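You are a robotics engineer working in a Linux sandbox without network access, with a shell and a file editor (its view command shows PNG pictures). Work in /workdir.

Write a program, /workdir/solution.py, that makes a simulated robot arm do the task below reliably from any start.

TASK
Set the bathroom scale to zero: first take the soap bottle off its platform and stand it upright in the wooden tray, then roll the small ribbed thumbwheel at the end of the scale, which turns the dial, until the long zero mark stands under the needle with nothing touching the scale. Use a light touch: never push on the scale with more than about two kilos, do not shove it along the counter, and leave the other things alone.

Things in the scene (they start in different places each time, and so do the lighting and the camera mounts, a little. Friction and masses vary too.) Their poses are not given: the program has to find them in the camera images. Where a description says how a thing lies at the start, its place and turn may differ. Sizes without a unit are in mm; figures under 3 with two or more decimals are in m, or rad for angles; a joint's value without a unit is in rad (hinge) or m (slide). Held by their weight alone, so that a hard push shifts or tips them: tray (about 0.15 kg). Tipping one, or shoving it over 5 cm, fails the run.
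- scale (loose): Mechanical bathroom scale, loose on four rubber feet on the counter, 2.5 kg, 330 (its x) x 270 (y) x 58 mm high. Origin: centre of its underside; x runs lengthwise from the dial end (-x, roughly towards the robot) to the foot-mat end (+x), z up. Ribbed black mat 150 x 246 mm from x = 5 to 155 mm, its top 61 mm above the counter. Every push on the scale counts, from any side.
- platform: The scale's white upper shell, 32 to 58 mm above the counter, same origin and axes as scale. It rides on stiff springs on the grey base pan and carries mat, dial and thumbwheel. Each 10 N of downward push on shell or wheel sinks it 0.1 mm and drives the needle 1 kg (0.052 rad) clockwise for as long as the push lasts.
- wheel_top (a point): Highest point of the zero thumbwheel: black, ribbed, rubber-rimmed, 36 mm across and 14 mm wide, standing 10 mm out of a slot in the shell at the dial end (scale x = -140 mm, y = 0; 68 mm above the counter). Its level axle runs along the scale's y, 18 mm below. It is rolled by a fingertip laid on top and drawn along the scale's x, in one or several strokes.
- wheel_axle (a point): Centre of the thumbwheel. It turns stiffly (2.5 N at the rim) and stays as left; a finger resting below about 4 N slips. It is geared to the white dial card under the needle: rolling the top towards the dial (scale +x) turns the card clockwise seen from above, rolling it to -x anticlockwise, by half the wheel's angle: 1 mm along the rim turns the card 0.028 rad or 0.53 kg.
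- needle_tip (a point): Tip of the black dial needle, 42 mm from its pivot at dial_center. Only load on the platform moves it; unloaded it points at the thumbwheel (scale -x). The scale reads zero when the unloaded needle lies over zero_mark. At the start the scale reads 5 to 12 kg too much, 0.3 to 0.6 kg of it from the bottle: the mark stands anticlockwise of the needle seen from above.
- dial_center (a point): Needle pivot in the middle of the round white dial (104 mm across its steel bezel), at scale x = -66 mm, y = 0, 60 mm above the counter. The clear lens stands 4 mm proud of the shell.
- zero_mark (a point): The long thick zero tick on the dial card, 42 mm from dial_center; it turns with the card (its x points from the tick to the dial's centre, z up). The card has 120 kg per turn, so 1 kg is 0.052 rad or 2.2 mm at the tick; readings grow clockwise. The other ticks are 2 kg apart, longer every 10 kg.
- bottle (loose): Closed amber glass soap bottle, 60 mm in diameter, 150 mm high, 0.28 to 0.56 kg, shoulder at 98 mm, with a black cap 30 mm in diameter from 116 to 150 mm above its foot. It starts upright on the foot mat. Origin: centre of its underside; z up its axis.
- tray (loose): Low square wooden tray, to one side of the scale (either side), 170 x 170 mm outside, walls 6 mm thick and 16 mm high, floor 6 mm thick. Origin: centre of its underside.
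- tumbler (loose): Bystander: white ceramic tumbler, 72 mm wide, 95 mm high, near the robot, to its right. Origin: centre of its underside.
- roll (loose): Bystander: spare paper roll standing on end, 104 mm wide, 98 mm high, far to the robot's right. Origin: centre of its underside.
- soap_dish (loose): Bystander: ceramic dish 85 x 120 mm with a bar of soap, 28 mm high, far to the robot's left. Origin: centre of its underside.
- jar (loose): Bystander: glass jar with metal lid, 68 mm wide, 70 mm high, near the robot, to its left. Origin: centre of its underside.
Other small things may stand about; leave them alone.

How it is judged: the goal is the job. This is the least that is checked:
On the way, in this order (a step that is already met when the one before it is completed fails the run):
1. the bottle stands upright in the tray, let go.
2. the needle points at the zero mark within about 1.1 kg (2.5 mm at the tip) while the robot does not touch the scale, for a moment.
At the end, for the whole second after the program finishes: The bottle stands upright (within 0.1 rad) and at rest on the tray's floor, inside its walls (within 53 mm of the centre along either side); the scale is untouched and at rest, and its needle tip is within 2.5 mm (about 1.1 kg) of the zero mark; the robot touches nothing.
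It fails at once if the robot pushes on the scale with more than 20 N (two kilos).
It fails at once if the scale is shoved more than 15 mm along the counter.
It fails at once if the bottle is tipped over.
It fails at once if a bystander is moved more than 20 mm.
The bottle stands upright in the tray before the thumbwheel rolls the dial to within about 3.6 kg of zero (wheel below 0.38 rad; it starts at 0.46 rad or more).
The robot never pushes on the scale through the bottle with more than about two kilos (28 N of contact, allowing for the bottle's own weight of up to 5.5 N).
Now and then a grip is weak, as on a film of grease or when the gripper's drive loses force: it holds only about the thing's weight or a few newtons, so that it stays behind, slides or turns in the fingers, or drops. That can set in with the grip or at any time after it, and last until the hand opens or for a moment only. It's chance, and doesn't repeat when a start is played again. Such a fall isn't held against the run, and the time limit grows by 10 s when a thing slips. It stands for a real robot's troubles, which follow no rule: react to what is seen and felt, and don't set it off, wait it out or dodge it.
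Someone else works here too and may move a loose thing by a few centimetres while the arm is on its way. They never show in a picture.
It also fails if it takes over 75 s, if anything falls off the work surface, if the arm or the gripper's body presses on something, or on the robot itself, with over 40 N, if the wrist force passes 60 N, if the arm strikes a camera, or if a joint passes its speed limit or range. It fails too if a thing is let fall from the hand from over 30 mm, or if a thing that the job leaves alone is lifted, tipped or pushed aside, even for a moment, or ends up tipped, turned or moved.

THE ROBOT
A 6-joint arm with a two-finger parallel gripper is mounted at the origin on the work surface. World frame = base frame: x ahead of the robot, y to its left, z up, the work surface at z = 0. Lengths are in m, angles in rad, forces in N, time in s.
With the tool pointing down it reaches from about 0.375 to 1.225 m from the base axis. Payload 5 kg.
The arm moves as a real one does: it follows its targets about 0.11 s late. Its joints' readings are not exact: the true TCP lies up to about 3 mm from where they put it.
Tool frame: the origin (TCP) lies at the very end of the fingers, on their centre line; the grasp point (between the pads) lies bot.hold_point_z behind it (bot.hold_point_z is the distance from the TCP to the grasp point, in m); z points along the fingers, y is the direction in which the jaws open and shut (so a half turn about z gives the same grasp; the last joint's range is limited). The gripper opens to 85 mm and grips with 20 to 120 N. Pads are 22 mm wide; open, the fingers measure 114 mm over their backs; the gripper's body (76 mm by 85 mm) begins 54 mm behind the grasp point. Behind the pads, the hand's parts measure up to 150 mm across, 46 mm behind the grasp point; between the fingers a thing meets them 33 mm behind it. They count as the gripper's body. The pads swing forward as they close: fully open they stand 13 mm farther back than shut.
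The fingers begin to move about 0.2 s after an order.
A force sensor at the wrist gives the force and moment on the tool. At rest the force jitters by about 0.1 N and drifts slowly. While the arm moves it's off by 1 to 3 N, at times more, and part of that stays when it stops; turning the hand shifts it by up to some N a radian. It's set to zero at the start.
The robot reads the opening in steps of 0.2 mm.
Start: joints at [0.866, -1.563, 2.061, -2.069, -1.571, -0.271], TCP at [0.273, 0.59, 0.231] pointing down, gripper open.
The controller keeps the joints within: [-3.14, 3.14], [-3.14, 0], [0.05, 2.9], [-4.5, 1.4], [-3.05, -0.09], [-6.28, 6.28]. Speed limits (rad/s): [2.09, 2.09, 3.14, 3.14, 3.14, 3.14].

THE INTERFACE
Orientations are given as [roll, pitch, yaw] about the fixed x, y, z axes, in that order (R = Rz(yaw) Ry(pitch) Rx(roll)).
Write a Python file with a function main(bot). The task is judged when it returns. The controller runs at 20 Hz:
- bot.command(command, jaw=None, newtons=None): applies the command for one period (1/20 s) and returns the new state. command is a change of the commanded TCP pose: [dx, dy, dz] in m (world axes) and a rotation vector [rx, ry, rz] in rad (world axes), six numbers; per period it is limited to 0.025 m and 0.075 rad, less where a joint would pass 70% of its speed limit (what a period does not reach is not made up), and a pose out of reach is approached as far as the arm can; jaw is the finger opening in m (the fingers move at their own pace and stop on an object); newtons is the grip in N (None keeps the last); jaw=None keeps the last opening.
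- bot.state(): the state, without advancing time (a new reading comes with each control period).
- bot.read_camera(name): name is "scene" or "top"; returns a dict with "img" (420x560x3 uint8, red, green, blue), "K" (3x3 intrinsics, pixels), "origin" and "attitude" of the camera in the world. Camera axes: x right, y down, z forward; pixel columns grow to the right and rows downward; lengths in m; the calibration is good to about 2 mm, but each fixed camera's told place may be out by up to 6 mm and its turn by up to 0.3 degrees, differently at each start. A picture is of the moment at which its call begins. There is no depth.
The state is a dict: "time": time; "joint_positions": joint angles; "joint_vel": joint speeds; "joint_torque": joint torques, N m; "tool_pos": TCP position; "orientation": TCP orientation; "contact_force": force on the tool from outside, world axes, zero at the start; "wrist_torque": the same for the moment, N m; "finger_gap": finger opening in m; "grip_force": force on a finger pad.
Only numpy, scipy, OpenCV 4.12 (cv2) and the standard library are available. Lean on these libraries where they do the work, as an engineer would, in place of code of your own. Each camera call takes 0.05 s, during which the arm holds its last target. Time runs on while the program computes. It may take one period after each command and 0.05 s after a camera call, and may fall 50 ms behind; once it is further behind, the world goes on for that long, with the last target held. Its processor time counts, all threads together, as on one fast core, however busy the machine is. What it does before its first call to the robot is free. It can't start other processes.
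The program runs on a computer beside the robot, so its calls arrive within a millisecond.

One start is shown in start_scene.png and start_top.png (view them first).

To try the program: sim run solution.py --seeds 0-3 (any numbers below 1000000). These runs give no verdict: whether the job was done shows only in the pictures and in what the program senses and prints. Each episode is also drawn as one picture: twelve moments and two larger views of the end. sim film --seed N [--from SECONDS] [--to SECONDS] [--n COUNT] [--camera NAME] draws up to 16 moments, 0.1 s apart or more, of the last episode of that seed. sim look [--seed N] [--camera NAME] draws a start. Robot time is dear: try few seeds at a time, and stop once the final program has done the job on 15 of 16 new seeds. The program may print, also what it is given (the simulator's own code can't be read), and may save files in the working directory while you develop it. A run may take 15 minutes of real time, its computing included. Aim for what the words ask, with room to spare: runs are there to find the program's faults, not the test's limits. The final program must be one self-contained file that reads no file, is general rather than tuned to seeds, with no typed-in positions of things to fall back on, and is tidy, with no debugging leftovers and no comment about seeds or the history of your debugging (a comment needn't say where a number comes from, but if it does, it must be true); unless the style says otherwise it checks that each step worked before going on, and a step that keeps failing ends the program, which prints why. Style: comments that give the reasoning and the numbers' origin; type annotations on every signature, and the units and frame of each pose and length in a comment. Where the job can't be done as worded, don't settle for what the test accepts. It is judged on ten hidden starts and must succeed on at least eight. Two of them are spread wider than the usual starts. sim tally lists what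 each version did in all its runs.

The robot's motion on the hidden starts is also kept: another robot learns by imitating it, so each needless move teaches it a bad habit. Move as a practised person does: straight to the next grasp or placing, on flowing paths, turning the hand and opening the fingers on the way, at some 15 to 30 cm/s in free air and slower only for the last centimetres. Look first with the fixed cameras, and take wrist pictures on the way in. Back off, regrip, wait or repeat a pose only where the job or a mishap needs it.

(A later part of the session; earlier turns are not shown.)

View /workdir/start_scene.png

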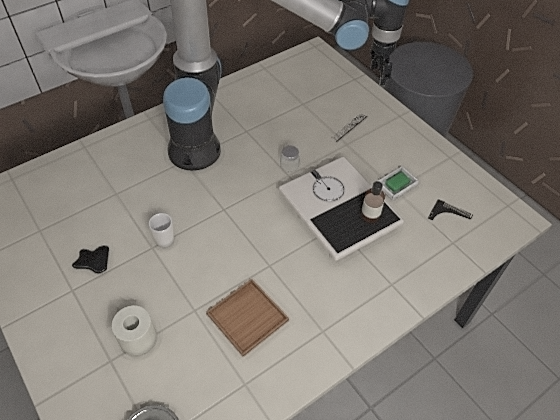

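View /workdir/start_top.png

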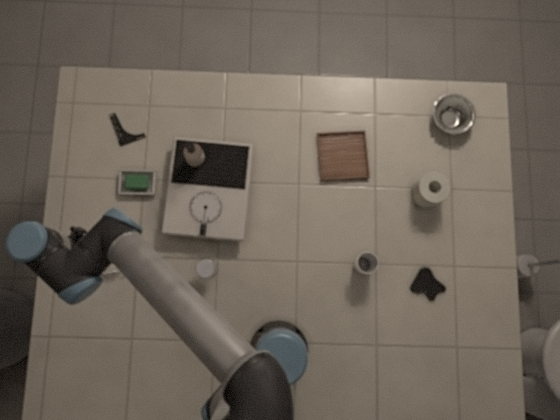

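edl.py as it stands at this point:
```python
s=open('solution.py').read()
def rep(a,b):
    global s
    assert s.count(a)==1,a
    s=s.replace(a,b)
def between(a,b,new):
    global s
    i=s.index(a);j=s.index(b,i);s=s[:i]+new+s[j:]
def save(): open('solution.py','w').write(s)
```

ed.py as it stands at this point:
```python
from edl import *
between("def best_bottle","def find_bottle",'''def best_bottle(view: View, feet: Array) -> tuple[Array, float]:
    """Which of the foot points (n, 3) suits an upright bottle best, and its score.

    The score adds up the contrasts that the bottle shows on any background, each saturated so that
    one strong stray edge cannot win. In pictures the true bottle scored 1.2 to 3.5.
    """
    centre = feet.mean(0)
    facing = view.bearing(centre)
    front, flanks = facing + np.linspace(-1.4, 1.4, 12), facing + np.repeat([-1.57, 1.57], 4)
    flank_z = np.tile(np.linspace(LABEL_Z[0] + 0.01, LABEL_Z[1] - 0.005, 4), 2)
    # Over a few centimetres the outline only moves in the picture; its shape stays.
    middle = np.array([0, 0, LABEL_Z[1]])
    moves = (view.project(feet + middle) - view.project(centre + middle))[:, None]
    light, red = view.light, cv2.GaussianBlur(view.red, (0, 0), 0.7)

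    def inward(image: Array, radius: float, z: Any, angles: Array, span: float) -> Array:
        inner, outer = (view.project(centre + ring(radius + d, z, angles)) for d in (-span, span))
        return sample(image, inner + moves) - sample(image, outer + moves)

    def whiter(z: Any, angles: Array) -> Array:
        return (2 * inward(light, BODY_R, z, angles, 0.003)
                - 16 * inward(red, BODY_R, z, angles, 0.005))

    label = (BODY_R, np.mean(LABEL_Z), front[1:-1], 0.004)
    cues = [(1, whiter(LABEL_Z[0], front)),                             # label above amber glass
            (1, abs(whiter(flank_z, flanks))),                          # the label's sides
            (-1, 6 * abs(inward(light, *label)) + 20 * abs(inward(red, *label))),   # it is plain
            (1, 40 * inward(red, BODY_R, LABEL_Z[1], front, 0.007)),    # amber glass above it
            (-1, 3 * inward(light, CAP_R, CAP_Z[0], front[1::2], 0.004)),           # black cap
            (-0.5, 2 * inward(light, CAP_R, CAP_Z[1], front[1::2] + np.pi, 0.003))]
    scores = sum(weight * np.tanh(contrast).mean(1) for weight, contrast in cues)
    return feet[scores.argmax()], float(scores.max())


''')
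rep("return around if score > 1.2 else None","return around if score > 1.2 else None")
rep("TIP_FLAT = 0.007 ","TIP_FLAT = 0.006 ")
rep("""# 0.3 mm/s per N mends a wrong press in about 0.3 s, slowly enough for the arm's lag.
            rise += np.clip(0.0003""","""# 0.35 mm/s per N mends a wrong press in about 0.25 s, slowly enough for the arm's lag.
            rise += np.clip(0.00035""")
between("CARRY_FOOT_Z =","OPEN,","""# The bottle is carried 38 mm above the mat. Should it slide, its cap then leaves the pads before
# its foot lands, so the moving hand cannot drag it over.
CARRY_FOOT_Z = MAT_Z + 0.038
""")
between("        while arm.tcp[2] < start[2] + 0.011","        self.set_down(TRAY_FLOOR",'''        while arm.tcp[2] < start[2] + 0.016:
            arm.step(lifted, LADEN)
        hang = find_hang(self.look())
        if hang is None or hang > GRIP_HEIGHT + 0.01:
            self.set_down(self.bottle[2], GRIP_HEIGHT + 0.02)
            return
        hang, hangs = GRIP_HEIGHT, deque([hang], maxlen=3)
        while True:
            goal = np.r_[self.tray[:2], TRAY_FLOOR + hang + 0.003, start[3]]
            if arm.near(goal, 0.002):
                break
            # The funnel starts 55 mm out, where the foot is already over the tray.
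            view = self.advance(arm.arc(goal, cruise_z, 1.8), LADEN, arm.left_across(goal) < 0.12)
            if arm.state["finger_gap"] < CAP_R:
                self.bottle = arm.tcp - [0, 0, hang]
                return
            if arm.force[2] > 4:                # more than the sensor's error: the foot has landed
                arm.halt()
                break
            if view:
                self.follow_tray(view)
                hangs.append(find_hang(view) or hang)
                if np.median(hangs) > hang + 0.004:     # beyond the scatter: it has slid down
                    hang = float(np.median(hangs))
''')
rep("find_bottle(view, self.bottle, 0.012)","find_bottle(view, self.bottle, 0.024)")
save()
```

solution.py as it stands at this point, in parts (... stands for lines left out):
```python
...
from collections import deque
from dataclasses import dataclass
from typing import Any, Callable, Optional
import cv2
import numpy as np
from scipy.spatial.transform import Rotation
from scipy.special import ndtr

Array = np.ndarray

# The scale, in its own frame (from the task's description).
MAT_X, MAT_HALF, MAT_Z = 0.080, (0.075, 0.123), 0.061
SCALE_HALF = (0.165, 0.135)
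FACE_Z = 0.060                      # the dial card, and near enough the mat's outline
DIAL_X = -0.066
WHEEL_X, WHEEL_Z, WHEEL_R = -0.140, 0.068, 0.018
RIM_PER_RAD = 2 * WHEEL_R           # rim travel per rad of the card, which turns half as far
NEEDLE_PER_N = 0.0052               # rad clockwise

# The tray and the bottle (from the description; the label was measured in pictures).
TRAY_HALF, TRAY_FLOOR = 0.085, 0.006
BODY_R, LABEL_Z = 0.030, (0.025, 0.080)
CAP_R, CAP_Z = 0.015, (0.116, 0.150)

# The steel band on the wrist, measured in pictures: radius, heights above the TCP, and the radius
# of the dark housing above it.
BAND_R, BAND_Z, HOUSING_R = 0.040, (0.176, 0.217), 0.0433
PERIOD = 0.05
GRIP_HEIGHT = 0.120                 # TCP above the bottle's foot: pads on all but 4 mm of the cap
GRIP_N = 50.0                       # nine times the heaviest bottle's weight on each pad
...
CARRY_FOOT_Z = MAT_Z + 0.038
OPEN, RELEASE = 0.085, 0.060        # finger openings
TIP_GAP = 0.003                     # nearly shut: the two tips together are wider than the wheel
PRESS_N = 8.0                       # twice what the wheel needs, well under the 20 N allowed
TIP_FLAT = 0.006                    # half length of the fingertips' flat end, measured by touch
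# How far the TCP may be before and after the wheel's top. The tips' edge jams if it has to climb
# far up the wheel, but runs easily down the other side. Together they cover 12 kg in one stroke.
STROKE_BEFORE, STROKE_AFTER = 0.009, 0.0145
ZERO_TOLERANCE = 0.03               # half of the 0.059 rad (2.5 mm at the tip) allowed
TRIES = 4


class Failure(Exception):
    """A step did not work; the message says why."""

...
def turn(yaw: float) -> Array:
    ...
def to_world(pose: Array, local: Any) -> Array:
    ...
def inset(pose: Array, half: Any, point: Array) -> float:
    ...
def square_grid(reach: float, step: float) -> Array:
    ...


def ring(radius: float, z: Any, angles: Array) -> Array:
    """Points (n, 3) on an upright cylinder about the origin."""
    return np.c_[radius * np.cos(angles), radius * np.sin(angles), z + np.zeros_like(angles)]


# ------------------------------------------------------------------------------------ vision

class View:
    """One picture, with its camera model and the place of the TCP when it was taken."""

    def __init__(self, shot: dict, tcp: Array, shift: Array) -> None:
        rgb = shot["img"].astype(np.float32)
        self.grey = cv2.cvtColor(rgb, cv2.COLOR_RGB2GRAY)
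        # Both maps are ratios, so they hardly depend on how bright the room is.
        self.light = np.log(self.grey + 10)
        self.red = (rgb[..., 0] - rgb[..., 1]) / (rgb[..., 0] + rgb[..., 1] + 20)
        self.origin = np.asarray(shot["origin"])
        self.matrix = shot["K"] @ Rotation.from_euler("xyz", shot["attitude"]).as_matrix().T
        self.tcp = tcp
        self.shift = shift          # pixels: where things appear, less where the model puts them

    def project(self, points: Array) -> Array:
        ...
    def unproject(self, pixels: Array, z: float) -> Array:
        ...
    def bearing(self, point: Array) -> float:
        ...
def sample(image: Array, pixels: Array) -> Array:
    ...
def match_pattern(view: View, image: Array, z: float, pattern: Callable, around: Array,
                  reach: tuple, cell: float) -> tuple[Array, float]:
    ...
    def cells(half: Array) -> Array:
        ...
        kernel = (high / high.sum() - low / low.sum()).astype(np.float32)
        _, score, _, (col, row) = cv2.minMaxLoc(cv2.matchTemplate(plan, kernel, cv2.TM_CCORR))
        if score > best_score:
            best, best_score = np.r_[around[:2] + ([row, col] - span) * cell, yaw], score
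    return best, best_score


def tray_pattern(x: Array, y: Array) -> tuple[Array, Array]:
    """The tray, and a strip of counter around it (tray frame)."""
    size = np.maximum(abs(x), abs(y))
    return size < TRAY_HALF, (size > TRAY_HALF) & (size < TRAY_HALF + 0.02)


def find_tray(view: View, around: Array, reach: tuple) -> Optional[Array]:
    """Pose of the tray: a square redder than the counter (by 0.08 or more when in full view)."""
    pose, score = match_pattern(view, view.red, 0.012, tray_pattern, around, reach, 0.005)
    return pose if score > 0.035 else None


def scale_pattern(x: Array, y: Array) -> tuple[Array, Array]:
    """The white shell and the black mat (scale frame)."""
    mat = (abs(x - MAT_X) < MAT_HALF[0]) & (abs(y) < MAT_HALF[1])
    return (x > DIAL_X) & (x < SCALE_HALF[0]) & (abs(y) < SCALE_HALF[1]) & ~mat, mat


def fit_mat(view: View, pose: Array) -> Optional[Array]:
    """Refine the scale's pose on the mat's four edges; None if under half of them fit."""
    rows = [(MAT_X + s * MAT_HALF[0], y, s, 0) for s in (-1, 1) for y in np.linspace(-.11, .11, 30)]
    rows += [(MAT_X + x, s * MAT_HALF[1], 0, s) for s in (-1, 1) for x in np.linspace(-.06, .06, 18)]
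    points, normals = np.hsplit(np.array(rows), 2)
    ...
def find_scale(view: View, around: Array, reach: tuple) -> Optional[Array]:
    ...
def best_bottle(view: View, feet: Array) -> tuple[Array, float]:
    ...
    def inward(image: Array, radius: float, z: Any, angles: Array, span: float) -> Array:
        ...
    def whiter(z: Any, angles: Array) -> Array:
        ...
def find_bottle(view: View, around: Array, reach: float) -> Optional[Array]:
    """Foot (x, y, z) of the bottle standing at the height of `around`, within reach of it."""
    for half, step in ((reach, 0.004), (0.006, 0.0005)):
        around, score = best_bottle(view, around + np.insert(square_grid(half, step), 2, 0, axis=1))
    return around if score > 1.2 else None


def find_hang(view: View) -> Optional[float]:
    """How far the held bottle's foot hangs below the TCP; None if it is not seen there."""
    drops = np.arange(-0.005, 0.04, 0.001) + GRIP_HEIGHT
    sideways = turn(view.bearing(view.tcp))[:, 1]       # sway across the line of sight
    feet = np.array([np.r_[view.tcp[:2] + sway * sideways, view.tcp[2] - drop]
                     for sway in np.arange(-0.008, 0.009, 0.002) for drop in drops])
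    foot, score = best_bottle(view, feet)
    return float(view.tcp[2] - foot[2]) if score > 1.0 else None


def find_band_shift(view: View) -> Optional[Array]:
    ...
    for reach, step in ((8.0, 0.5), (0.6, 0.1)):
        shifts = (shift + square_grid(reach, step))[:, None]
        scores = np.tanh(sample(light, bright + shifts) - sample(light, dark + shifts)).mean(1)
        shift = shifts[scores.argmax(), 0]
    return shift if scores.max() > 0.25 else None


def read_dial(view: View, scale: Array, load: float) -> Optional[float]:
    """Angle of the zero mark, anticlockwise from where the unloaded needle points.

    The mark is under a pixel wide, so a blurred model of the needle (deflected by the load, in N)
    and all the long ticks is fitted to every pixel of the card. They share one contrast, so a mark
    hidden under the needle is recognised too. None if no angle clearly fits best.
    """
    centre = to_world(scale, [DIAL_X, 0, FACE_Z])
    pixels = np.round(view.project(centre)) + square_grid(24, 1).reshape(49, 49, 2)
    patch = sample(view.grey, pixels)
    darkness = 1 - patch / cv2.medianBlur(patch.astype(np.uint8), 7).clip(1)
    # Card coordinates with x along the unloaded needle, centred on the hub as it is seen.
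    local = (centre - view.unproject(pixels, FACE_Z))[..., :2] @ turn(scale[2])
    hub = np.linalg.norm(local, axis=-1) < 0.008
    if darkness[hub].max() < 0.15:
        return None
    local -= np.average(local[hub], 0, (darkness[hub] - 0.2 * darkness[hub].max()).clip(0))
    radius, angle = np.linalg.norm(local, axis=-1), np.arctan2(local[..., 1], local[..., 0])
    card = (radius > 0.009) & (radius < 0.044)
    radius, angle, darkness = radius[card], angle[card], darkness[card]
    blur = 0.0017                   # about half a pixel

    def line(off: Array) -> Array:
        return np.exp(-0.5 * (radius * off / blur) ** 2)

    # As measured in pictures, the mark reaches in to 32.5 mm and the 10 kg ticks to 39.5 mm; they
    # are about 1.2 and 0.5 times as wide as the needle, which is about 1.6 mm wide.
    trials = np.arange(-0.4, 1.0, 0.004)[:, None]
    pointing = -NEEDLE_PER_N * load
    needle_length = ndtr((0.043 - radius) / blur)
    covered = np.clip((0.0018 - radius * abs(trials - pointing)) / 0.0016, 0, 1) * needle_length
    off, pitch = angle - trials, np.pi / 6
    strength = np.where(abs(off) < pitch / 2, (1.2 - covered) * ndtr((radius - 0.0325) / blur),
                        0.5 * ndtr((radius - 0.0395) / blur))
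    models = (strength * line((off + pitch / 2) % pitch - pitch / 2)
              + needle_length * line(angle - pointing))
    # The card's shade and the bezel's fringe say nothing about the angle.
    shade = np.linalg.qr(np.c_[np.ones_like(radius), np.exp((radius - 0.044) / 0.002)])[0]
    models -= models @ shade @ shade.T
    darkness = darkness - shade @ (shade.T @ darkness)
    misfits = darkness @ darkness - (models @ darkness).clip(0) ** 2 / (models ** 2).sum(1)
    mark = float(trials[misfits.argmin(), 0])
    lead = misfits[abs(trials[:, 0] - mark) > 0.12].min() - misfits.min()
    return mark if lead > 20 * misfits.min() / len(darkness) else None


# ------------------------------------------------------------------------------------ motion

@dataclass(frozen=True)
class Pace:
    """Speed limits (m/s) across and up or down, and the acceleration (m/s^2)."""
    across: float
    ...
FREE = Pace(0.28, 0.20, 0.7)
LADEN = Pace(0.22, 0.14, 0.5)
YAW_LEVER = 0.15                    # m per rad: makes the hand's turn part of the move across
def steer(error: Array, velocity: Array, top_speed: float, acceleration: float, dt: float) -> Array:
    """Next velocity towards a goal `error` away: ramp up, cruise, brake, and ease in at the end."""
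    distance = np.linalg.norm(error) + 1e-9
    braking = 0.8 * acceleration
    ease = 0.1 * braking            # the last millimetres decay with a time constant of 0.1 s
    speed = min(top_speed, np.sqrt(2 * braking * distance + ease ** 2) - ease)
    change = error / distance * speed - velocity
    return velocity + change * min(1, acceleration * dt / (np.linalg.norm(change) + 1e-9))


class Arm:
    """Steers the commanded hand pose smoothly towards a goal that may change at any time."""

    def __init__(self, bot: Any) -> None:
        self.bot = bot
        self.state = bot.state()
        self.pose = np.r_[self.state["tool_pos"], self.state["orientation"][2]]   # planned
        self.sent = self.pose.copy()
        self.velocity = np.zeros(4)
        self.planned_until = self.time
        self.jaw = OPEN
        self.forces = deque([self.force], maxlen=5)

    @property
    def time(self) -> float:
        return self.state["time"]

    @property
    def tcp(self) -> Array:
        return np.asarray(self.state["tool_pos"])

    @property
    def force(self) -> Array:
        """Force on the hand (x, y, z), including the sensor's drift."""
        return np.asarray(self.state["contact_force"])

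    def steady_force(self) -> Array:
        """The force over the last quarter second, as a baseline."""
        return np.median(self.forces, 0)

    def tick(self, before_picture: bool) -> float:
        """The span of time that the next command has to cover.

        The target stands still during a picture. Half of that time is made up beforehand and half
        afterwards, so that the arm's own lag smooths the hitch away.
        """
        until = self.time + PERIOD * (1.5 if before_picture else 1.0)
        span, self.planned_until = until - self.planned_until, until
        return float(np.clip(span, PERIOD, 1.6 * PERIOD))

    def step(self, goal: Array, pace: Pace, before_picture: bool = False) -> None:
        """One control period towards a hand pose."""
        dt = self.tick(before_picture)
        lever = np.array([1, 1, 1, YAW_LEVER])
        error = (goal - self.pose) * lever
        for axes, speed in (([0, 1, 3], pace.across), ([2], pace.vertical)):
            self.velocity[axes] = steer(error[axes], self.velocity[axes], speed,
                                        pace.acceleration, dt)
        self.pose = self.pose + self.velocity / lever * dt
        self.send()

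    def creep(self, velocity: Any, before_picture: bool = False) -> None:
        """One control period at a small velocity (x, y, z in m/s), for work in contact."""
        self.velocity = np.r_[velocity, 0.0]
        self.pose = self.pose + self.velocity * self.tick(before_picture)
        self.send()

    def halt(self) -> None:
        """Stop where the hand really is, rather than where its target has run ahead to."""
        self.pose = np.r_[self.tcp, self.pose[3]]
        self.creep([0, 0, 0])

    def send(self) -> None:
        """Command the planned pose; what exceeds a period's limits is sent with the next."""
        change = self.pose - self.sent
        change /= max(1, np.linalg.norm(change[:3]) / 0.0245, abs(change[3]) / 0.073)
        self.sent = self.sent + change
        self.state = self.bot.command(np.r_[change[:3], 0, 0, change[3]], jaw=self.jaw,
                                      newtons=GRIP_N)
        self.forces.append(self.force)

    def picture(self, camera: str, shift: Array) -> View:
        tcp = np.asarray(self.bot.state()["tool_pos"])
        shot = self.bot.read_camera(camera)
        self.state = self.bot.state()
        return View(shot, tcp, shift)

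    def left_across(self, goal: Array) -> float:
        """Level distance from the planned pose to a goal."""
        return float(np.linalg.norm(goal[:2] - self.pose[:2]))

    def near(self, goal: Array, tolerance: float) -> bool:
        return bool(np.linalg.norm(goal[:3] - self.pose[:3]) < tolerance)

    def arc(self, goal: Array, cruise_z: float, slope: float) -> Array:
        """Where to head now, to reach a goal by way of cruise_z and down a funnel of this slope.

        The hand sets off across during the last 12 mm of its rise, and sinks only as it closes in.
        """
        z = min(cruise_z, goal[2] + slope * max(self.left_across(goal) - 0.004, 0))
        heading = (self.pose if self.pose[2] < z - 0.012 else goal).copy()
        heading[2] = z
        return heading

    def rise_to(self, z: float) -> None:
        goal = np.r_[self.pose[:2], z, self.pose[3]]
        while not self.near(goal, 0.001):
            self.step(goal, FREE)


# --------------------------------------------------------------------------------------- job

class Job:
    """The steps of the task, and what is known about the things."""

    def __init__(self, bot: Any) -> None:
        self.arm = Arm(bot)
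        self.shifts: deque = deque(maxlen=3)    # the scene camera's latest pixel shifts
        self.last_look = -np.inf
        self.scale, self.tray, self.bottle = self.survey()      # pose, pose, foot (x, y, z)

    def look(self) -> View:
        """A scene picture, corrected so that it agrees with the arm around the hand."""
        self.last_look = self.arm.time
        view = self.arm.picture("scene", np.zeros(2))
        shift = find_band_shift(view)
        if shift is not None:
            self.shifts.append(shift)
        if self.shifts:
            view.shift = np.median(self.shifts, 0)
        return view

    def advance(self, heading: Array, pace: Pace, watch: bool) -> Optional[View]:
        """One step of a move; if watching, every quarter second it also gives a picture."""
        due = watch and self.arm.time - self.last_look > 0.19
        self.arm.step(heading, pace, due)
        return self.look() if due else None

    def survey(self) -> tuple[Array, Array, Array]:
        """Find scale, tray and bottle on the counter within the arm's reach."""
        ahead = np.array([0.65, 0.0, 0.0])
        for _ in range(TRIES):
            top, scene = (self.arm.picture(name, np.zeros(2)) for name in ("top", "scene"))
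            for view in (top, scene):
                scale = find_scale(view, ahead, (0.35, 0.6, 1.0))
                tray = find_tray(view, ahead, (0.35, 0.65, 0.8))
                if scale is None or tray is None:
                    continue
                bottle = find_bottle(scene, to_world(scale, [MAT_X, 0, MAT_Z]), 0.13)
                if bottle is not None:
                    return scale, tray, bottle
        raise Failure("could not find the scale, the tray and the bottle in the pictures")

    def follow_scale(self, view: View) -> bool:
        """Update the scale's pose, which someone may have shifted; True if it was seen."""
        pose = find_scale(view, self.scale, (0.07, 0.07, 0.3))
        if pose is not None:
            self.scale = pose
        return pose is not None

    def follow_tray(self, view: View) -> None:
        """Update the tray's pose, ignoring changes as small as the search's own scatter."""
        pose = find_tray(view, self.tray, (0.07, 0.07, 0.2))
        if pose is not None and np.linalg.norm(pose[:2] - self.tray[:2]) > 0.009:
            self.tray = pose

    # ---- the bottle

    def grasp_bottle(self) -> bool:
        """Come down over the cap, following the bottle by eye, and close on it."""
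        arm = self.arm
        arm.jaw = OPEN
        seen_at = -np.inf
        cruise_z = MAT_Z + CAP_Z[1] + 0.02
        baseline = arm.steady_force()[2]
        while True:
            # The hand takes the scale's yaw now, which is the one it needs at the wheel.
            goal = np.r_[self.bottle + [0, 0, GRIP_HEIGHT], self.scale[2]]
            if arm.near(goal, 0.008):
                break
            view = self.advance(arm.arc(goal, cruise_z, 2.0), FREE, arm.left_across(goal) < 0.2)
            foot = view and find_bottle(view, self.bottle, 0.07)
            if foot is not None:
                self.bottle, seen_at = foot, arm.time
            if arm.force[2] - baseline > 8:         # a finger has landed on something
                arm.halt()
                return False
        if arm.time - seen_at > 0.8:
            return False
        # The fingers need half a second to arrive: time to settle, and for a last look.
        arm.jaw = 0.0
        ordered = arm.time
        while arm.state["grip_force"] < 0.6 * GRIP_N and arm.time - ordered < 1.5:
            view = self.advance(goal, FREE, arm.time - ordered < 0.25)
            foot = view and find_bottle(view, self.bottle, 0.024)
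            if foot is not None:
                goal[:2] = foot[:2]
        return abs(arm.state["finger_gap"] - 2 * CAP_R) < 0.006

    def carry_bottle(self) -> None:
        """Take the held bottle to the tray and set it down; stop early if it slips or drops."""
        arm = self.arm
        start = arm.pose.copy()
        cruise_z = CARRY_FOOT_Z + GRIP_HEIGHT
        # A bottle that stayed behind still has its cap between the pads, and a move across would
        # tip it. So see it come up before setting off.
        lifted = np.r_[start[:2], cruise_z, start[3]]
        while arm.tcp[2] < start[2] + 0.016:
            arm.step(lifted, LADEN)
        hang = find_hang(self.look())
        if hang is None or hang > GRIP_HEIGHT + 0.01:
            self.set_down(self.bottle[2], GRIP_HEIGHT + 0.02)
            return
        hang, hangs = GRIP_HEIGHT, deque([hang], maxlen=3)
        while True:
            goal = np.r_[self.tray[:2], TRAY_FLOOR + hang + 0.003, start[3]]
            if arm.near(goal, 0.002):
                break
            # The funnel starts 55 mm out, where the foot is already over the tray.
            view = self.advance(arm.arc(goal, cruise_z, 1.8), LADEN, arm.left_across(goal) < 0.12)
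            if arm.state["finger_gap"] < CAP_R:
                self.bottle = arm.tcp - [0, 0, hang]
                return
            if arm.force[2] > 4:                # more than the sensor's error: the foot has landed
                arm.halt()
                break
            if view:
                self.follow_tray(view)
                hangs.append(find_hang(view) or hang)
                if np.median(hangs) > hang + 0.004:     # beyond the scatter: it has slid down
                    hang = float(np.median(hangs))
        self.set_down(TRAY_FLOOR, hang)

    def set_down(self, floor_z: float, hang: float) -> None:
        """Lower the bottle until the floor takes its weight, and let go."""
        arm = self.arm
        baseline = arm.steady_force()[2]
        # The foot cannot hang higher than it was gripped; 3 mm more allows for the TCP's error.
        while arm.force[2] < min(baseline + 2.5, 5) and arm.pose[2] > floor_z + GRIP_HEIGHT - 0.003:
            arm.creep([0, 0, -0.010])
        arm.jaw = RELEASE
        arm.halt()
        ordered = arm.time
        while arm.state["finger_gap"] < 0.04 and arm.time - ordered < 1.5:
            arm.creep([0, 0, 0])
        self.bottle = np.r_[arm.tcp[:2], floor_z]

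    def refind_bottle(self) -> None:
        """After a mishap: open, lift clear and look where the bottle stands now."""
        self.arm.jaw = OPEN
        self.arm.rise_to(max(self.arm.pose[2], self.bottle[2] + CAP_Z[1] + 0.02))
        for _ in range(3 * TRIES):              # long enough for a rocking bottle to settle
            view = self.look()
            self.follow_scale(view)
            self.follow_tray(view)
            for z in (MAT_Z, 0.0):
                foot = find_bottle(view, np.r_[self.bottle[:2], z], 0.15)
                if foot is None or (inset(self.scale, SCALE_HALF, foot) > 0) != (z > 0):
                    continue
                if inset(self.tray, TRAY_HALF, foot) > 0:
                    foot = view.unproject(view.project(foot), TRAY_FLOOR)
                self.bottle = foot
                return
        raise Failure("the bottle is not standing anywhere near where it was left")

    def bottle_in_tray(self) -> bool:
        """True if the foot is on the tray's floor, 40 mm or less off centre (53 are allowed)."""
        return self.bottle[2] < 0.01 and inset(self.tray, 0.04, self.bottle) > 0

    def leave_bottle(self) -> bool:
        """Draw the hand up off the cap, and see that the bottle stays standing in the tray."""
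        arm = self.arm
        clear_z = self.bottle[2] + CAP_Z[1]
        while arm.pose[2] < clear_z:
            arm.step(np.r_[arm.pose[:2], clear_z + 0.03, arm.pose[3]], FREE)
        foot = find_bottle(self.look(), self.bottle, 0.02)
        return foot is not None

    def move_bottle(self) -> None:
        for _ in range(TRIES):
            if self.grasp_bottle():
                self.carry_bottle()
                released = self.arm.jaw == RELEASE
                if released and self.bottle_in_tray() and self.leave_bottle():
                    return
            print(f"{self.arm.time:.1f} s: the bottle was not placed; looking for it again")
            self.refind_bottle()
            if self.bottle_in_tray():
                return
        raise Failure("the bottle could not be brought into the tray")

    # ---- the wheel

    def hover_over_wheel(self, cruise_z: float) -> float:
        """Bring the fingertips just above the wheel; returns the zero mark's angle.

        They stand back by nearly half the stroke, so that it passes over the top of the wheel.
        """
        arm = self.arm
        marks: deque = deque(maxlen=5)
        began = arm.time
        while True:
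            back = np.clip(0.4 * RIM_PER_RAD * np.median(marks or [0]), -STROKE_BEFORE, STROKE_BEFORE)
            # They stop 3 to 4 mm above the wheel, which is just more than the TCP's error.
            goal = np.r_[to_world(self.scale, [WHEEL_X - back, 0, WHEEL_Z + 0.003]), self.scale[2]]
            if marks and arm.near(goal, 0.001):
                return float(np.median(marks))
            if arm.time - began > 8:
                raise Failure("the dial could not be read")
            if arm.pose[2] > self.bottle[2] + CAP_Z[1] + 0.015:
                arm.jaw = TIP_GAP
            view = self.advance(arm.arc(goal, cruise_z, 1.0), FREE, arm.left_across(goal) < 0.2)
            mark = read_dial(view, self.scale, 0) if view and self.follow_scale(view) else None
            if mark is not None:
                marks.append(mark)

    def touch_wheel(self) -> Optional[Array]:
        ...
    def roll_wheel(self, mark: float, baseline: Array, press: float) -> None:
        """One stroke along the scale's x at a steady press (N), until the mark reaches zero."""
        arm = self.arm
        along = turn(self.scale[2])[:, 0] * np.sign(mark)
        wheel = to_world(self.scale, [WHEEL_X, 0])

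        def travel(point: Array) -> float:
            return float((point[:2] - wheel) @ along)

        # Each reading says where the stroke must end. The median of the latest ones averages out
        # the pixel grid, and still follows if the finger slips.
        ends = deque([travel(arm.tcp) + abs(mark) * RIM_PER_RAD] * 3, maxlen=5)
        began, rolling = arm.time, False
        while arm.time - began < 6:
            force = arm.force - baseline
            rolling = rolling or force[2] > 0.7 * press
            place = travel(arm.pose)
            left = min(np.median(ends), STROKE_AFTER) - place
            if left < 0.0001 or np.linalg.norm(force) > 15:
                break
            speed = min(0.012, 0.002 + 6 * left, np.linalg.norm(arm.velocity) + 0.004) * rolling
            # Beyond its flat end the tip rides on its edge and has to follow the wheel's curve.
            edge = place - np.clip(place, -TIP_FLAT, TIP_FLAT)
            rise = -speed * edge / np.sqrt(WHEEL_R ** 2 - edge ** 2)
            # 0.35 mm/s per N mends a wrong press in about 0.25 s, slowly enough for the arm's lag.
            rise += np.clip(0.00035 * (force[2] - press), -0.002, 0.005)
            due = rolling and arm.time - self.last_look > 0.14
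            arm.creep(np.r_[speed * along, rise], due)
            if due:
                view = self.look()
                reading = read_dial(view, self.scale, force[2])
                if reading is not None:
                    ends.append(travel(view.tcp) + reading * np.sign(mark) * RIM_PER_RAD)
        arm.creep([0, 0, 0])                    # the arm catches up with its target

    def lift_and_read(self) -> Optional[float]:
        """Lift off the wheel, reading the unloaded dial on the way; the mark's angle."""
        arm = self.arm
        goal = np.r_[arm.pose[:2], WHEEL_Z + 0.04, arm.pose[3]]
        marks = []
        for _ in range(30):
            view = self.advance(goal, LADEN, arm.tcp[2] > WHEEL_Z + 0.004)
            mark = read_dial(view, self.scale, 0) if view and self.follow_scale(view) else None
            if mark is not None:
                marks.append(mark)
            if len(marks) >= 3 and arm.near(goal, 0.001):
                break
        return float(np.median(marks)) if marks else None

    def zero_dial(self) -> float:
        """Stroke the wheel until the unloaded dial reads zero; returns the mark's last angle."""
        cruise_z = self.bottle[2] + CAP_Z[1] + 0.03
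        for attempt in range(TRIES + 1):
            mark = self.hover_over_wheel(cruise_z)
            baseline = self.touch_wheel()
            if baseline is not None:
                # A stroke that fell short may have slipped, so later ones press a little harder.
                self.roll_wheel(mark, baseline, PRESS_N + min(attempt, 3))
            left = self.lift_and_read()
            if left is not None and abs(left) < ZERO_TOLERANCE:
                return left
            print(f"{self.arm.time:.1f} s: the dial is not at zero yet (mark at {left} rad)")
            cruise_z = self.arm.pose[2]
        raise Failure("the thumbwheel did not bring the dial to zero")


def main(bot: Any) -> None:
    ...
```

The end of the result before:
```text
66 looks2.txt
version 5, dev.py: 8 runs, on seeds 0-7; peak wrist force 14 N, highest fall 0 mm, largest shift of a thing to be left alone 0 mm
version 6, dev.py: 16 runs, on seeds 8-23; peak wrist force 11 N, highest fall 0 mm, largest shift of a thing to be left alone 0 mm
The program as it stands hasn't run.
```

```bash
cd /workdir; cat > ed.py <<'E'
from edl import *
import edl
between("# The scale, in its own frame","WHEEL_X,",'''# The scale, in its own frame (from the task's description).
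SCALE_HALF, SHELL_Z = (0.165, 0.135), 0.058
MAT_X, MAT_HALF, MAT_Z = 0.080, (0.075, 0.123), 0.061
DIAL_X, DIAL_R, LENS_Z = -0.066, 0.052, 0.062
FACE_Z = 0.060                      # the dial card, and near enough the mat's outline
START_MARK = (0.18, 0.80)           # rad: the 5 to 12 kg that it reads at first, with a margin
''')
rep("TRAY_HALF, TRAY_FLOOR = 0.085, 0.006","TRAY_HALF, TRAY_FLOOR, TRAY_WALL = 0.085, 0.006, 0.016")
rep("ZERO_TOLERANCE = 0.03               # half of the 0.059 rad (2.5 mm at the tip) allowed","ZERO_TOLERANCE = 0.04               # rad: 0.059 is allowed, and a reading may be 0.02 out")
rep("""        self.red = (rgb[..., 0] - rgb[..., 1]) / (rgb[..., 0] + rgb[..., 1] + 20)
""","""        red = (rgb[..., 0] - rgb[..., 1]) / (rgb[..., 0] + rgb[..., 1] + 20)
        self.red = cv2.GaussianBlur(red, (0, 0), 0.7)
""")
rep("light, red = view.light, cv2.GaussianBlur(view.red, (0, 0), 0.7)","light, red = view.light, view.red")
between("def tray_pattern","def scale_pattern",'''def tray_pattern(x: Array, y: Array) -> tuple[Array, Array]:
    """The tray's outer 25 mm, and a strip of counter around it (tray frame)."""
    beyond = np.maximum(abs(x), abs(y)) - TRAY_HALF
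    return (beyond > -0.025) & (beyond < 0), (beyond > 0) & (beyond < 0.02)


def find_tray(view: View, around: Array, reach: tuple) -> Optional[Array]:
    """Pose of the tray, within reach (x, y, yaw) of a pose.

    Wood is redder than the counter, and its walls stay darker when glare bleaches its floor. The
    darkness is capped so that the black hand cannot attract the match. Trays scored 0.05 to 0.13.
    """
    wood = view.red - 0.05 * view.light.clip(np.median(view.light[::8, ::8]) - 0.7)
    pose, score = match_pattern(view, wood, 0.012, tray_pattern, around, reach, 0.005)
    return pose if score > 0.03 else None


''')
rep("scored 1.2 to 3.5","scored 1.1 to 3.9")
between("def find_bottle","def find_hang",'''def fit_bottle(view: View, around: Array, reach: float) -> tuple[Array, float]:
    """Best foot (x, y, z) at the height of `around` and within reach of it, and its score."""
    score = 0.0
    for half, step in ((reach, 0.004), (0.005, 0.001)):
        around, score = best_bottle(view, around + np.insert(square_grid(half, step), 2, 0, axis=1))
    return around, score


def find_bottle(view: View, around: Array, reach: float) -> Optional[Array]:
    """Foot (x, y, z) of the bottle, which is expected near `around` and at its height."""
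    foot, score = fit_bottle(view, around, reach)
    return foot if score > 1.1 else None


def support_height(scale: Array, tray: Array, foot: Array) -> float:
    """Height of the surface that a bottle standing at this place rests on."""
    if inset(scale, SCALE_HALF, foot) < 0:
        return TRAY_FLOOR if inset(tray, TRAY_HALF, foot) > 0 else 0.0
    if np.linalg.norm(foot[:2] - to_world(scale, [DIAL_X, 0])) < DIAL_R:
        return LENS_Z
    mat = np.r_[to_world(scale, [MAT_X, 0]), scale[2]]
    return MAT_Z if inset(mat, MAT_HALF, foot) > 0 else SHELL_Z


def search_bottle(view: View, scale: Array, tray: Array, places: Array) -> Optional[Array]:
    """Foot of the bottle standing within 40 mm of any of the places (n, 3), on whatever is there.

    One picture gives no depth, so a match only counts where there is a surface at its height.
    """
    best, best_score = None, 1.5        # stray matches scored up to about this much
    for place in places:
        foot, score = fit_bottle(view, place, 0.04)
        z = support_height(scale, tray, foot)
        if score > best_score and abs(z - foot[2]) < 0.01:
            best, best_score = view.unproject(view.project(foot), z), score
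    return best


''')
rep("def read_dial(view: View, scale: Array, load: float) -> Optional[float]:","def read_dial(view: View, scale: Array, load: float, window: tuple) -> Optional[float]:")
rep("""    hidden under the needle is recognised too. None if no angle clearly fits best.
""","""    hidden under the needle is recognised too. The ticks repeat every 0.52 rad, so only the window
    (low, high in rad) is searched. None if no angle in it clearly fits best.
""")
rep("trials = np.arange(-0.4, 1.0, 0.004)[:, None]","trials = np.arange(*window, 0.004)[:, None]")
rep("""    return mark if lead > 20 * misfits.min() / len(darkness) else None
""","""    return mark if lead > 20 * misfits.min() / len(darkness) else None


def window_around(mark: float) -> tuple[float, float]:
    \"\"\"Angles (rad) to search when the mark is expected here: short of the neighbouring ticks.\"\"\"
    return mark - 0.3, mark + 0.3
""")
rep("""                bottle = find_bottle(scene, to_world(scale, [MAT_X, 0, MAT_Z]), 0.13)
""","""                places = [[x, y, FACE_Z] for x in np.linspace(-0.13, 0.13, 5)
                          for y in np.linspace(-0.1, 0.1, 4)]
                bottle = search_bottle(scene, scale, tray, to_world(scale, places))
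""")
rep("""        self.last_look = -np.inf
""","""        self.last_look = -np.inf
        self.unloaded = 0.0                     # the upward force read with the hand empty
        self.window = START_MARK                # angles between which the zero mark stands
""")
between("    # ---- the bottle","    # ---- the wheel",'''    # ---- the bottle

    def grasp_bottle(self) -> bool:
        """Come down over the cap, following the bottle by eye, and close on it."""
        arm = self.arm
        arm.jaw = OPEN
        seen_at = -np.inf
        cruise_z = self.bottle[2] + CAP_Z[1] + 0.02
        while True:
            # The hand takes the scale's yaw now, which is the one it needs at the wheel.
            goal = np.r_[self.bottle + [0, 0, GRIP_HEIGHT], self.scale[2]]
            if arm.near(goal, 0.008):
                break
            heading = arm.arc(goal, max(cruise_z, arm.pose[2]), 2.0)
            view = self.advance(heading, FREE, arm.left_across(goal) < 0.15)
            foot = find_bottle(view, self.bottle, 0.06) if view else None
            if foot is not None:
                self.bottle, seen_at = foot, arm.time
            if arm.force[2] - self.unloaded > 8:        # a finger has landed on something
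                arm.halt()
                return False
        if arm.time - seen_at > 0.8 and find_bottle(self.look(), self.bottle, 0.008) is None:
            return False
        # The fingers need half a second to arrive: time to settle, and for a last look.
        arm.jaw = 0.0
        ordered = arm.time
        while arm.state["grip_force"] < 0.6 * GRIP_N and arm.time - ordered < 1.2:
            self.unloaded = arm.steady_force()[2]
            view = self.advance(goal, FREE, arm.time - ordered < 0.25)
            foot = find_bottle(view, self.bottle, 0.024) if view else None
            if foot is not None:
                goal[:2] = foot[:2]
        return abs(arm.state["finger_gap"] - 2 * CAP_R) < 0.006

    def lift_bottle(self) -> Optional[float]:
        """Start the lift; returns how far the foot hangs below the TCP, or None if it slipped.

        A bottle that stayed behind still has its cap between the pads, and a move across would tip
        it. So it must be seen to come up; if it does not, it is let go where it stood.
        """
        arm = self.arm
        start_z = arm.pose[2]
        while arm.tcp[2] < start_z + 0.016:
            arm.step(np.r_[arm.pose[:2], CARRY_FOOT_Z + GRIP_HEIGHT, arm.pose[3]], LADEN)
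        hang = find_hang(self.look())
        if hang is not None and hang < GRIP_HEIGHT + 0.011:
            return hang
        arm.halt()
        self.set_down(self.bottle[2], hang or GRIP_HEIGHT)
        return None

    def carry_bottle(self, seen_hang: float) -> bool:
        """Take the bottle to the tray and set it down; False if it dropped on the way."""
        arm = self.arm
        cruise_z, yaw = CARRY_FOOT_Z + GRIP_HEIGHT, arm.pose[3]
        hang, hangs = GRIP_HEIGHT, deque([seen_hang], maxlen=3)
        while True:
            goal = np.r_[self.tray[:2], TRAY_FLOOR + hang + 0.003, yaw]
            if arm.near(goal, 0.002):
                break
            # The funnel starts 55 mm out, where the foot is already over the tray. Should the tray
            # be moved after that, following it only takes enough height to clear its wall.
            if arm.left_across(goal) < 0.05 and arm.velocity[2] < 0:
                cruise_z = max(arm.pose[2], TRAY_WALL + 0.015 + hang)
            view = self.advance(arm.arc(goal, cruise_z, 1.8), LADEN, arm.left_across(goal) < 0.12)
            if arm.state["finger_gap"] < 2 * CAP_R - 0.008:
                self.bottle = arm.tcp - [0, 0, hang]
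                arm.halt()
                return False
            if arm.force[2] - self.unloaded > 4:    # beyond the sensor's error: the foot has landed
                arm.halt()
                break
            if view:
                self.follow_tray(view)
                hangs.append(find_hang(view) or hang)
                if np.median(hangs) > hang + 0.004:     # beyond the scatter: it has slid down
                    hang = float(np.median(hangs))
        self.set_down(TRAY_FLOOR, hang)
        return True

    def set_down(self, floor_z: float, hang: float) -> None:
        """Lower the bottle at 10 mm/s until the floor (at this height) bears it, and let go."""
        arm = self.arm
        # A slack grip may give no push to feel, so there is also a height at which the foot must
        # have landed: it allows 5 mm for the error of the hang and 3 mm for that of the TCP.
        lowest = floor_z + max(GRIP_HEIGHT, hang - 0.005) - 0.003
        while arm.force[2] - self.unloaded < 1 and arm.pose[2] > lowest:
            arm.creep([0, 0, -0.010])
        arm.jaw = RELEASE
        arm.halt()
        ordered = arm.time
        while arm.state["finger_gap"] < 0.04 and arm.time - ordered < 1.5:
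            arm.creep([0, 0, 0])
        self.bottle = np.r_[arm.tcp[:2], floor_z]

    def leave_bottle(self) -> bool:
        """Draw the hand up off the cap, and see that the bottle stays standing in the tray."""
        arm = self.arm
        cap_top = self.bottle[2] + CAP_Z[1]
        while arm.pose[2] < cap_top:
            arm.step(np.r_[arm.pose[:2], cap_top + 0.03, arm.pose[3]], FREE)
        foot = find_bottle(self.look(), self.bottle, 0.02)
        if foot is None:
            return False
        self.bottle = foot
        return self.bottle_in_tray()

    def bottle_in_tray(self) -> bool:
        """True if the foot is on the tray's floor, 45 mm or less off centre (53 are allowed)."""
        return self.bottle[2] < TRAY_WALL and inset(self.tray, 0.045, self.bottle) > 0

    def refind_bottle(self) -> None:
        """After a mishap: open the hand and look where the bottle has come to rest."""
        arm = self.arm
        arm.jaw = OPEN
        around = self.bottle[:2] + square_grid(0.075, 0.075)
        places = np.vstack([np.insert(around, 2, z, axis=1) for z in (FACE_Z, TRAY_FLOOR / 2)])
        previous = None
        for _ in range(3 * TRIES):
            arm.creep([0, 0, 0])
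            view = self.look()
            self.follow_scale(view)
            self.follow_tray(view)
            foot = search_bottle(view, self.scale, self.tray, places)
            # Two pictures must agree, so that a bottle still rocking is not reached for.
            if foot is not None and previous is not None and np.linalg.norm(foot - previous) < 0.003:
                self.bottle = foot
                return
            previous = foot
        raise Failure("the bottle is not standing anywhere near where it left the hand")

    def move_bottle(self) -> None:
        """Get the bottle into the tray, taking it again after a slip or a drop."""
        for _ in range(TRIES):
            hang = self.lift_bottle() if self.grasp_bottle() else None
            if hang is not None and self.carry_bottle(hang) and self.leave_bottle():
                return
            print(f"{self.arm.time:.1f} s: the bottle did not reach the tray; looking for it again")
            self.refind_bottle()
            if self.bottle_in_tray():
                return
        raise Failure("the bottle could not be brought into the tray")

''')
between("    def rise_to","# ------------------------------------------------------------------------------------","\n") if 0 else None
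i=edl.s.index("    def rise_to");j=edl.s.index("\n\n# -----",i);edl.s=edl.s[:i].rstrip()+"\n"+edl.s[j:]
rep("""    def hover_over_wheel(self, cruise_z""","""    def read_unloaded(self, view: Optional[View]) -> list[float]:
        \"\"\"The mark's angle in a picture of the untouched scale: a list of one reading or none.\"\"\"
        if view is None or not self.follow_scale(view):
            return []
        mark = read_dial(view, self.scale, 0.0, self.window)
        return [] if mark is None else [mark]

    def hover_over_wheel(self, cruise_z""")
rep("""            view = self.advance(arm.arc(goal, cruise_z, 1.0), FREE, arm.left_across(goal) < 0.2)
            mark = read_dial(view, self.scale, 0) if view and self.follow_scale(view) else None
            if mark is not None:
                marks.append(mark)
""","""            view = self.advance(arm.arc(goal, cruise_z, 1.0), FREE, arm.left_across(goal) < 0.15)
            marks.extend(self.read_unloaded(view))
""")
rep("""            if arm.pose[2] > self.bottle[2] + CAP_Z[1] + 0.015:
""","""            if arm.pose[2] > self.bottle[2] + CAP_Z[1] + 0.015:     # clear of the cap
""")
rep("""            mark = read_dial(view, self.scale, 0) if view and self.follow_scale(view) else None
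            if mark is not None:
                marks.append(mark)
""","""            marks += self.read_unloaded(view)
""")
rep("""        along = turn(self.scale[2])[:, 0] * np.sign(mark)
""","""        sense = 1 if mark > 0 else -1
        along = turn(self.scale[2])[:, 0] * sense
""")
rep("""        # Each reading says""","""        def expected_mark(point: Array) -> float:
            return float(sense * (np.median(ends) - travel(point)) / RIM_PER_RAD)

        # Each reading says""")
rep("read_dial(view, self.scale, force[2])","read_dial(view, self.scale, force[2], window_around(expected_mark(view.tcp)))")
rep("reading * np.sign(mark) * RIM_PER_RAD","sense * reading * RIM_PER_RAD")
rep("""# the arm catches up with its target
""","""# the arm catches up with its target
        self.window = window_around(expected_mark(arm.pose))
""")
rep("""            print(f"{self.arm.time:.1f} s: the dial is not at zero yet (mark at {left} rad)")""","""            print(f"{self.arm.time:.1f} s: the dial was not seen at zero; rolling again")""")
save()
E
python3 ed.py; cat > lk.py <<'E'
import cv2,numpy as np,time,pickle,glob
import solution as S
from solution import *
D=[pickle.load(open(f,'rb')) for f in glob.glob('data/s*')]
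cam={n:dict(K=D[0][n][0]['K'],origin=np.mean([d[n][0]['origin'] for d in D],0),attitude=np.mean([d[n][0]['attitude'] for d in D],0)) for n in('scene','top')}
fb=S.fit_bottle;sc=[]
def spy(*a): r=fb(*a);sc.append(r);return r
S.fit_bottle=spy
mp=S.match_pattern;ms=[]
def spy2(*a): r=mp(*a);ms.append(round(r[1],3));return r
S.match_pattern=spy2
ims=[]
for l in open('looks2.txt'):
    s,a,b=l.split();V=[View(dict(cam[n],img=cv2.imread(p)[...,::-1]),0,np.zeros(2)) for n,p in(('scene',a),('top',b))];ms.clear();sc.clear()
    A=np.array([.65,0,0]);t=time.process_time()
    st=find_scale(V[1],A,(.35,.6,1));tt=find_tray(V[1],A,(.35,.65,.8));t1=time.process_time()-t
    ss=find_scale(V[0],A,(.35,.6,1));ts=find_tray(V[0],A,(.35,.65,.8))
    if ss is None: print(s,'NOSCALE',ms);continue
    t=time.process_time()
    b=search_bottle(V[0],ss,ts,to_world(ss,[[x,y,.06] for x in np.linspace(-.13,.13,5) for y in np.linspace(-.1,.1,4)]));t1+=time.process_time()-t
    o=max(q for f,q in sc if np.linalg.norm(f[:2]-b[:2])>.015)
    m=read_dial(V[0],ss,4,START_MARK);m2=st is not None and read_dial(V[1],st,4,START_MARK)
    print(s,ms,'yaw %.2f'%ss[2],'d',None if st is None else int(1e3*np.linalg.norm(st[:2]-ss[:2])),int(1e3*np.linalg.norm(tt[:2]-ts[:2])),'bottle %.1f %.1f z%d'%(max(q for f,q in sc),o,round(b[2]*1e3)),m and round(m,2),m2 and round(m2,2),'%.2fs'%t1)
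E
python3 lk.py
```

```text
200 [1.028, 0.125, 1.027, 0.138] yaw -0.16 d 22 39 bottle 3.6 1.2 z61 0.31 0.32 0.08s
201 [1.086, 0.11, 1.029, 0.127] yaw -0.10 d 23 0 bottle 3.5 1.3 z61 None 0.25 0.09s
202 [1.065, 0.128, 0.937, 0.12] yaw 0.26 d 10 31 bottle 3.0 1.0 z61 0.38 0.38 0.08s
203 [0.991, 0.1, 1.006, 0.118] yaw -0.14 d 16 22 bottle 3.1 0.9 z61 0.42 0.4 0.08s
204 [1.143, 0.107, 1.164, 0.125] yaw -0.09 d 29 28 bottle 3.2 0.7 z61 0.49 0.5 0.08s
205 [0.947, 0.096, 0.905, 0.107] yaw -0.14 d 13 9 bottle 3.8 1.4 z61 0.26 0.24 0.08s
206 [0.792, 0.085, 0.831, 0.086] yaw -0.40 d 29 15 bottle 3.1 0.9 z61 0.42 0.41 0.08s
207 [0.995, 0.105, 0.914, 0.111] yaw 0.01 d 21 15 bottle 3.7 1.4 z61 0.27 0.28 0.08s
208 [1.02, 0.099, 0.928, 0.09] yaw 0.03 d 14 5 bottle 2.7 1.0 z62 None 0.48 0.08s
209 [0.791, 0.094, 0.98, 0.128] yaw -0.44 d 58 54 bottle 3.6 1.0 z61 0.49 0.5 0.08s
210 [1.129, 0.087, 1.073, 0.11] yaw 0.42 d 9 15 bottle 2.9 1.5 z61 0.28 0.26 0.08s
211 [1.145, 0.117, 0.767, 0.103] yaw 0.27 d 17 5 bottle 2.5 1.1 z58 None 0.56 0.08s
212 [0.74, 0.079, 0.794, 0.095] yaw -0.23 d 21 4 bottle 3.6 1.0 z61 0.5 0.49 0.08s
213 [0.741, 0.091, 0.994, 0.124] yaw 0.23 d 62 50 bottle 3.4 1.2 z61 0.33 0.34 0.08s
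214 [0.767, 0.08, 0.997, 0.119] yaw 0.15 d 9 22 bottle 3.7 1.3 z61 0.55 0.55 0.08s
215 [1.106, 0.093, 1.041, 0.111] yaw 0.45 d 10 5 bottle 2.9 1.3 z61 0.33 0.33 0.08s
216 [1.121, 0.105, 1.055, 0.122] yaw 0.03 d 26 46 bottle 3.4 1.0 z61 0.47 0.46 0.08s
217 [1.108, 0.098, 1.222, 0.106] yaw 0.58 d 6 20 bottle 3.5 1.5 z61 0.48 0.48 0.08s
218 [1.137, 0.119, 1.043, 0.131] yaw 0.48 d 25 35 bottle 3.3 1.4 z61 0.36 0.35 0.08s
219 [0.852, 0.1, 0.782, 0.113] yaw 0.44 d 30 25 bottle 3.4 0.9 z61 0.28 0.3 0.07s
220 [0.915, 0.079, 0.989, 0.112] yaw 0.14 d 21 30 bottle 3.4 1.3 z61 0.38 0.39 0.08s
221 [0.869, 0.083, 1.041, 0.103] yaw 0.22 d 26 15 bottle 3.3 1.3 z61 0.47 0.45 0.08s
222 [0.717, 0.084, 1.072, 0.121] yaw 0.17 d 27 31 bottle 3.3 1.4 z61 0.36 0.38 0.08s
223 [1.02, 0.108, 0.954, 0.114] yaw -0.60 d 17 15 bottle 3.3 1.1 z61 0.4 0.43 0.08s
224 [0.728, 0.093, 0.889, 0.128] yaw -0.14 d 32 14 bottle 3.5 1.2 z61 0.47 0.47 0.08s
225 [1.169, 0.101, 1.064, 0.125] yaw -0.44 d 18 28 bottle 3.7 1.2 z61 0.39 0.39 0.08s
226 [0.791, 0.088, 1.085, 0.111] yaw 0.33 d 18 24 bottle 2.5 1.7 z58 0.32 0.3 0.08s
227 [0.818, 0.078, 0.958, 0.113] yaw -0.23 d 27 31 bottle 3.6 1.2 z61 0.52 0.51 0.08s
228 [0.891, 0.085, 0.815, 0.092] yaw -0.28 d 25 18 bottle 3.6 1.6 z61 0.29 0.3 0.08s
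229 [0.922, 0.105, 0.802, 0.093] yaw 0.18 d 22 36 bottle 3.2 0.8 z61 0.47 0.46 0.08s
230 [1.126, 0.101, 0.969, 0.096] yaw 0.13 d 72 40 bottle 3.3 1.2 z61 0.51 0.51 0.08s
231 [0.693, 0.086, 0.932, 0.124] yaw -0.56 d 42 25 bottle 3.7 1.3 z61 0.43 0.42 0.08s
232 [1.066, 0.093, 0.759, 0.087] yaw -0.15 d 45 39 bottle 2.5 1.2 z58 None 0.56 0.09s
233 [1.067, 0.124, 0.818, 0.095] yaw -0.05 d 35 31 bottle 2.9 1.1 z61 0.44 0.45 0.08s
234 [1.074, 0.129, 1.022, 0.129] yaw 0.06 d 14 24 bottle 3.2 1.2 z61 0.28 0.29 0.08s
235 [0.799, 0.095, 0.733, 0.101] yaw -0.27 d 5 15 bottle 2.4 1.2 z58 None 0.43 0.08s
236 [0.991, 0.093, 1.099, 0.096] yaw 0.03 d 38 30 bottle 2.9 1.2 z61 0.53 0.56 0.08s
237 [1.107, 0.109, 1.025, 0.112] yaw 0.50 d 9 18 bottle 4.0 1.6 z61 0.42 0.43 0.08s
238 [1.186, 0.115, 0.911, 0.109] yaw 0.11 d 7 7 bottle 3.3 1.0 z61 0.29 0.27 0.08s
239 [1.031, 0.11, 1.026, 0.124] yaw -0.30 d 20 43 bottle 3.8 1.5 z61 0.26 0.25 0.08s
240 [1.242, 0.087, 1.167, 0.084] yaw -0.15 d 18 5 bottle 3.3 1.5 z62 0.34 None 0.08s
241 [1.041, 0.116, 0.654, 0.098] yaw 0.19 d 11 32 bottle 3.1 1.0 z61 0.33 0.33 0.08s
242 [1.044, 0.107, 0.951, 0.119] yaw -0.50 d 13 15 bottle 3.7 1.5 z61 0.3 0.29 0.08s
243 [1.103, 0.095, 0.819, 0.088] yaw 0.47 d 9 11 bottle 3.2 1.0 z61 0.27 0.3 0.08s
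244 [1.063, 0.106, 0.752, 0.108] yaw -0.32 d 25 25 bottle 3.1 1.0 z61 0.38 0.4 0.08s
245 [0.673, 0.078, 0.932, 0.138] yaw -0.28 d 26 36 bottle 3.9 1.7 z61 0.43 0.44 0.08s
246 [1.18, 0.11, 1.191, 0.097] yaw 0.77 d 9 5 bottle 3.5 1.3 z61 0.55 0.54 0.08s
247 [1.155, 0.107, 1.001, 0.087] yaw 0.19 d 24 14 bottle 3.2 0.7 z61 0.37 0.36 0.08s
248 [0.785, 0.087, 0.915, 0.116] yaw 0.30 d 20 42 bottle 3.5 1.5 z62 None 0.34 0.08s
249 [0.798, 0.102, 0.801, 0.117] yaw -0.74 d 25 20 bottle 3.4 1.2 z61 0.46 0.45 0.08s
250 [0.989, 0.099, 1.009, 0.098] yaw 0.02 d 12 15 bottle 2.4 1.3 z58 0.57 0.55 0.08s
251 [1.044, 0.099, 0.757, 0.094] yaw 0.01 d 26 39 bottle 3.5 1.3 z61 0.31 0.3 0.08s
252 [1.045, 0.113, 0.681, 0.094] yaw -0.05 d 8 18 bottle 3.1 0.9 z61 0.44 0.44 0.08s
253 [0.876, 0.089, 0.778, 0.088] yaw 0.31 d 23 50 bottle 3.3 1.4 z61 0.44 0.45 0.08s
254 [0.716, 0.092, 0.708, 0.094] yaw -0.12 d 20 32 bottle 2.8 0.8 z58 None 0.37 0.08s
255 [1.008, 0.108, 1.024, 0.111] yaw 0.17 d 28 35 bottle 2.7 1.5 z61 0.57 0.57 0.08s
256 [1.079, 0.109, 0.715, 0.092] yaw 0.55 d 47 54 bottle 2.9 1.5 z61 0.45 0.45 0.08s
257 [0.979, 0.118, 0.896, 0.13] yaw -0.09 d 34 36 bottle 3.5 1.0 z61 0.51 0.51 0.08s
258 [1.065, 0.103, 0.985, 0.11] yaw -0.32 d 24 30 bottle 3.2 1.2 z61 None 0.32 0.08s
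259 [0.955, 0.106, 0.915, 0.129] yaw -0.35 d 23 41 bottle 3.9 1.4 z61 0.43 0.41 0.07s
38 [0.677, 0.091, 1.006, 0.111] yaw 0.07 d 37 40 bottle 3.8 1.6 z61 0.37 0.36 0.08s
44 [1.092, 0.09, 1.016, 0.106] yaw 0.52 d 11 20 bottle 2.9 1.1 z62 None None 0.07s
54 [0.809, 0.09, 1.003, 0.118] yaw 0.16 d 31 24 bottle 3.4 1.1 z58 0.28 None 0.07s
69 [0.769, 0.085, 0.818, 0.096] yaw 0.16 d 20 14 bottle 2.9 1.4 z62 None 0.52 0.08s
28 [1.019, 0.102, 0.716, 0.092] yaw -0.21 d 26 40 bottle 3.6 0.9 z61 0.57 0.58 0.08s
109 [1.133, 0.1, 0.923, 0.119] yaw -0.02 d 38 39 bottle 3.4 1.1 z61 0.51 0.51 0.08s
```

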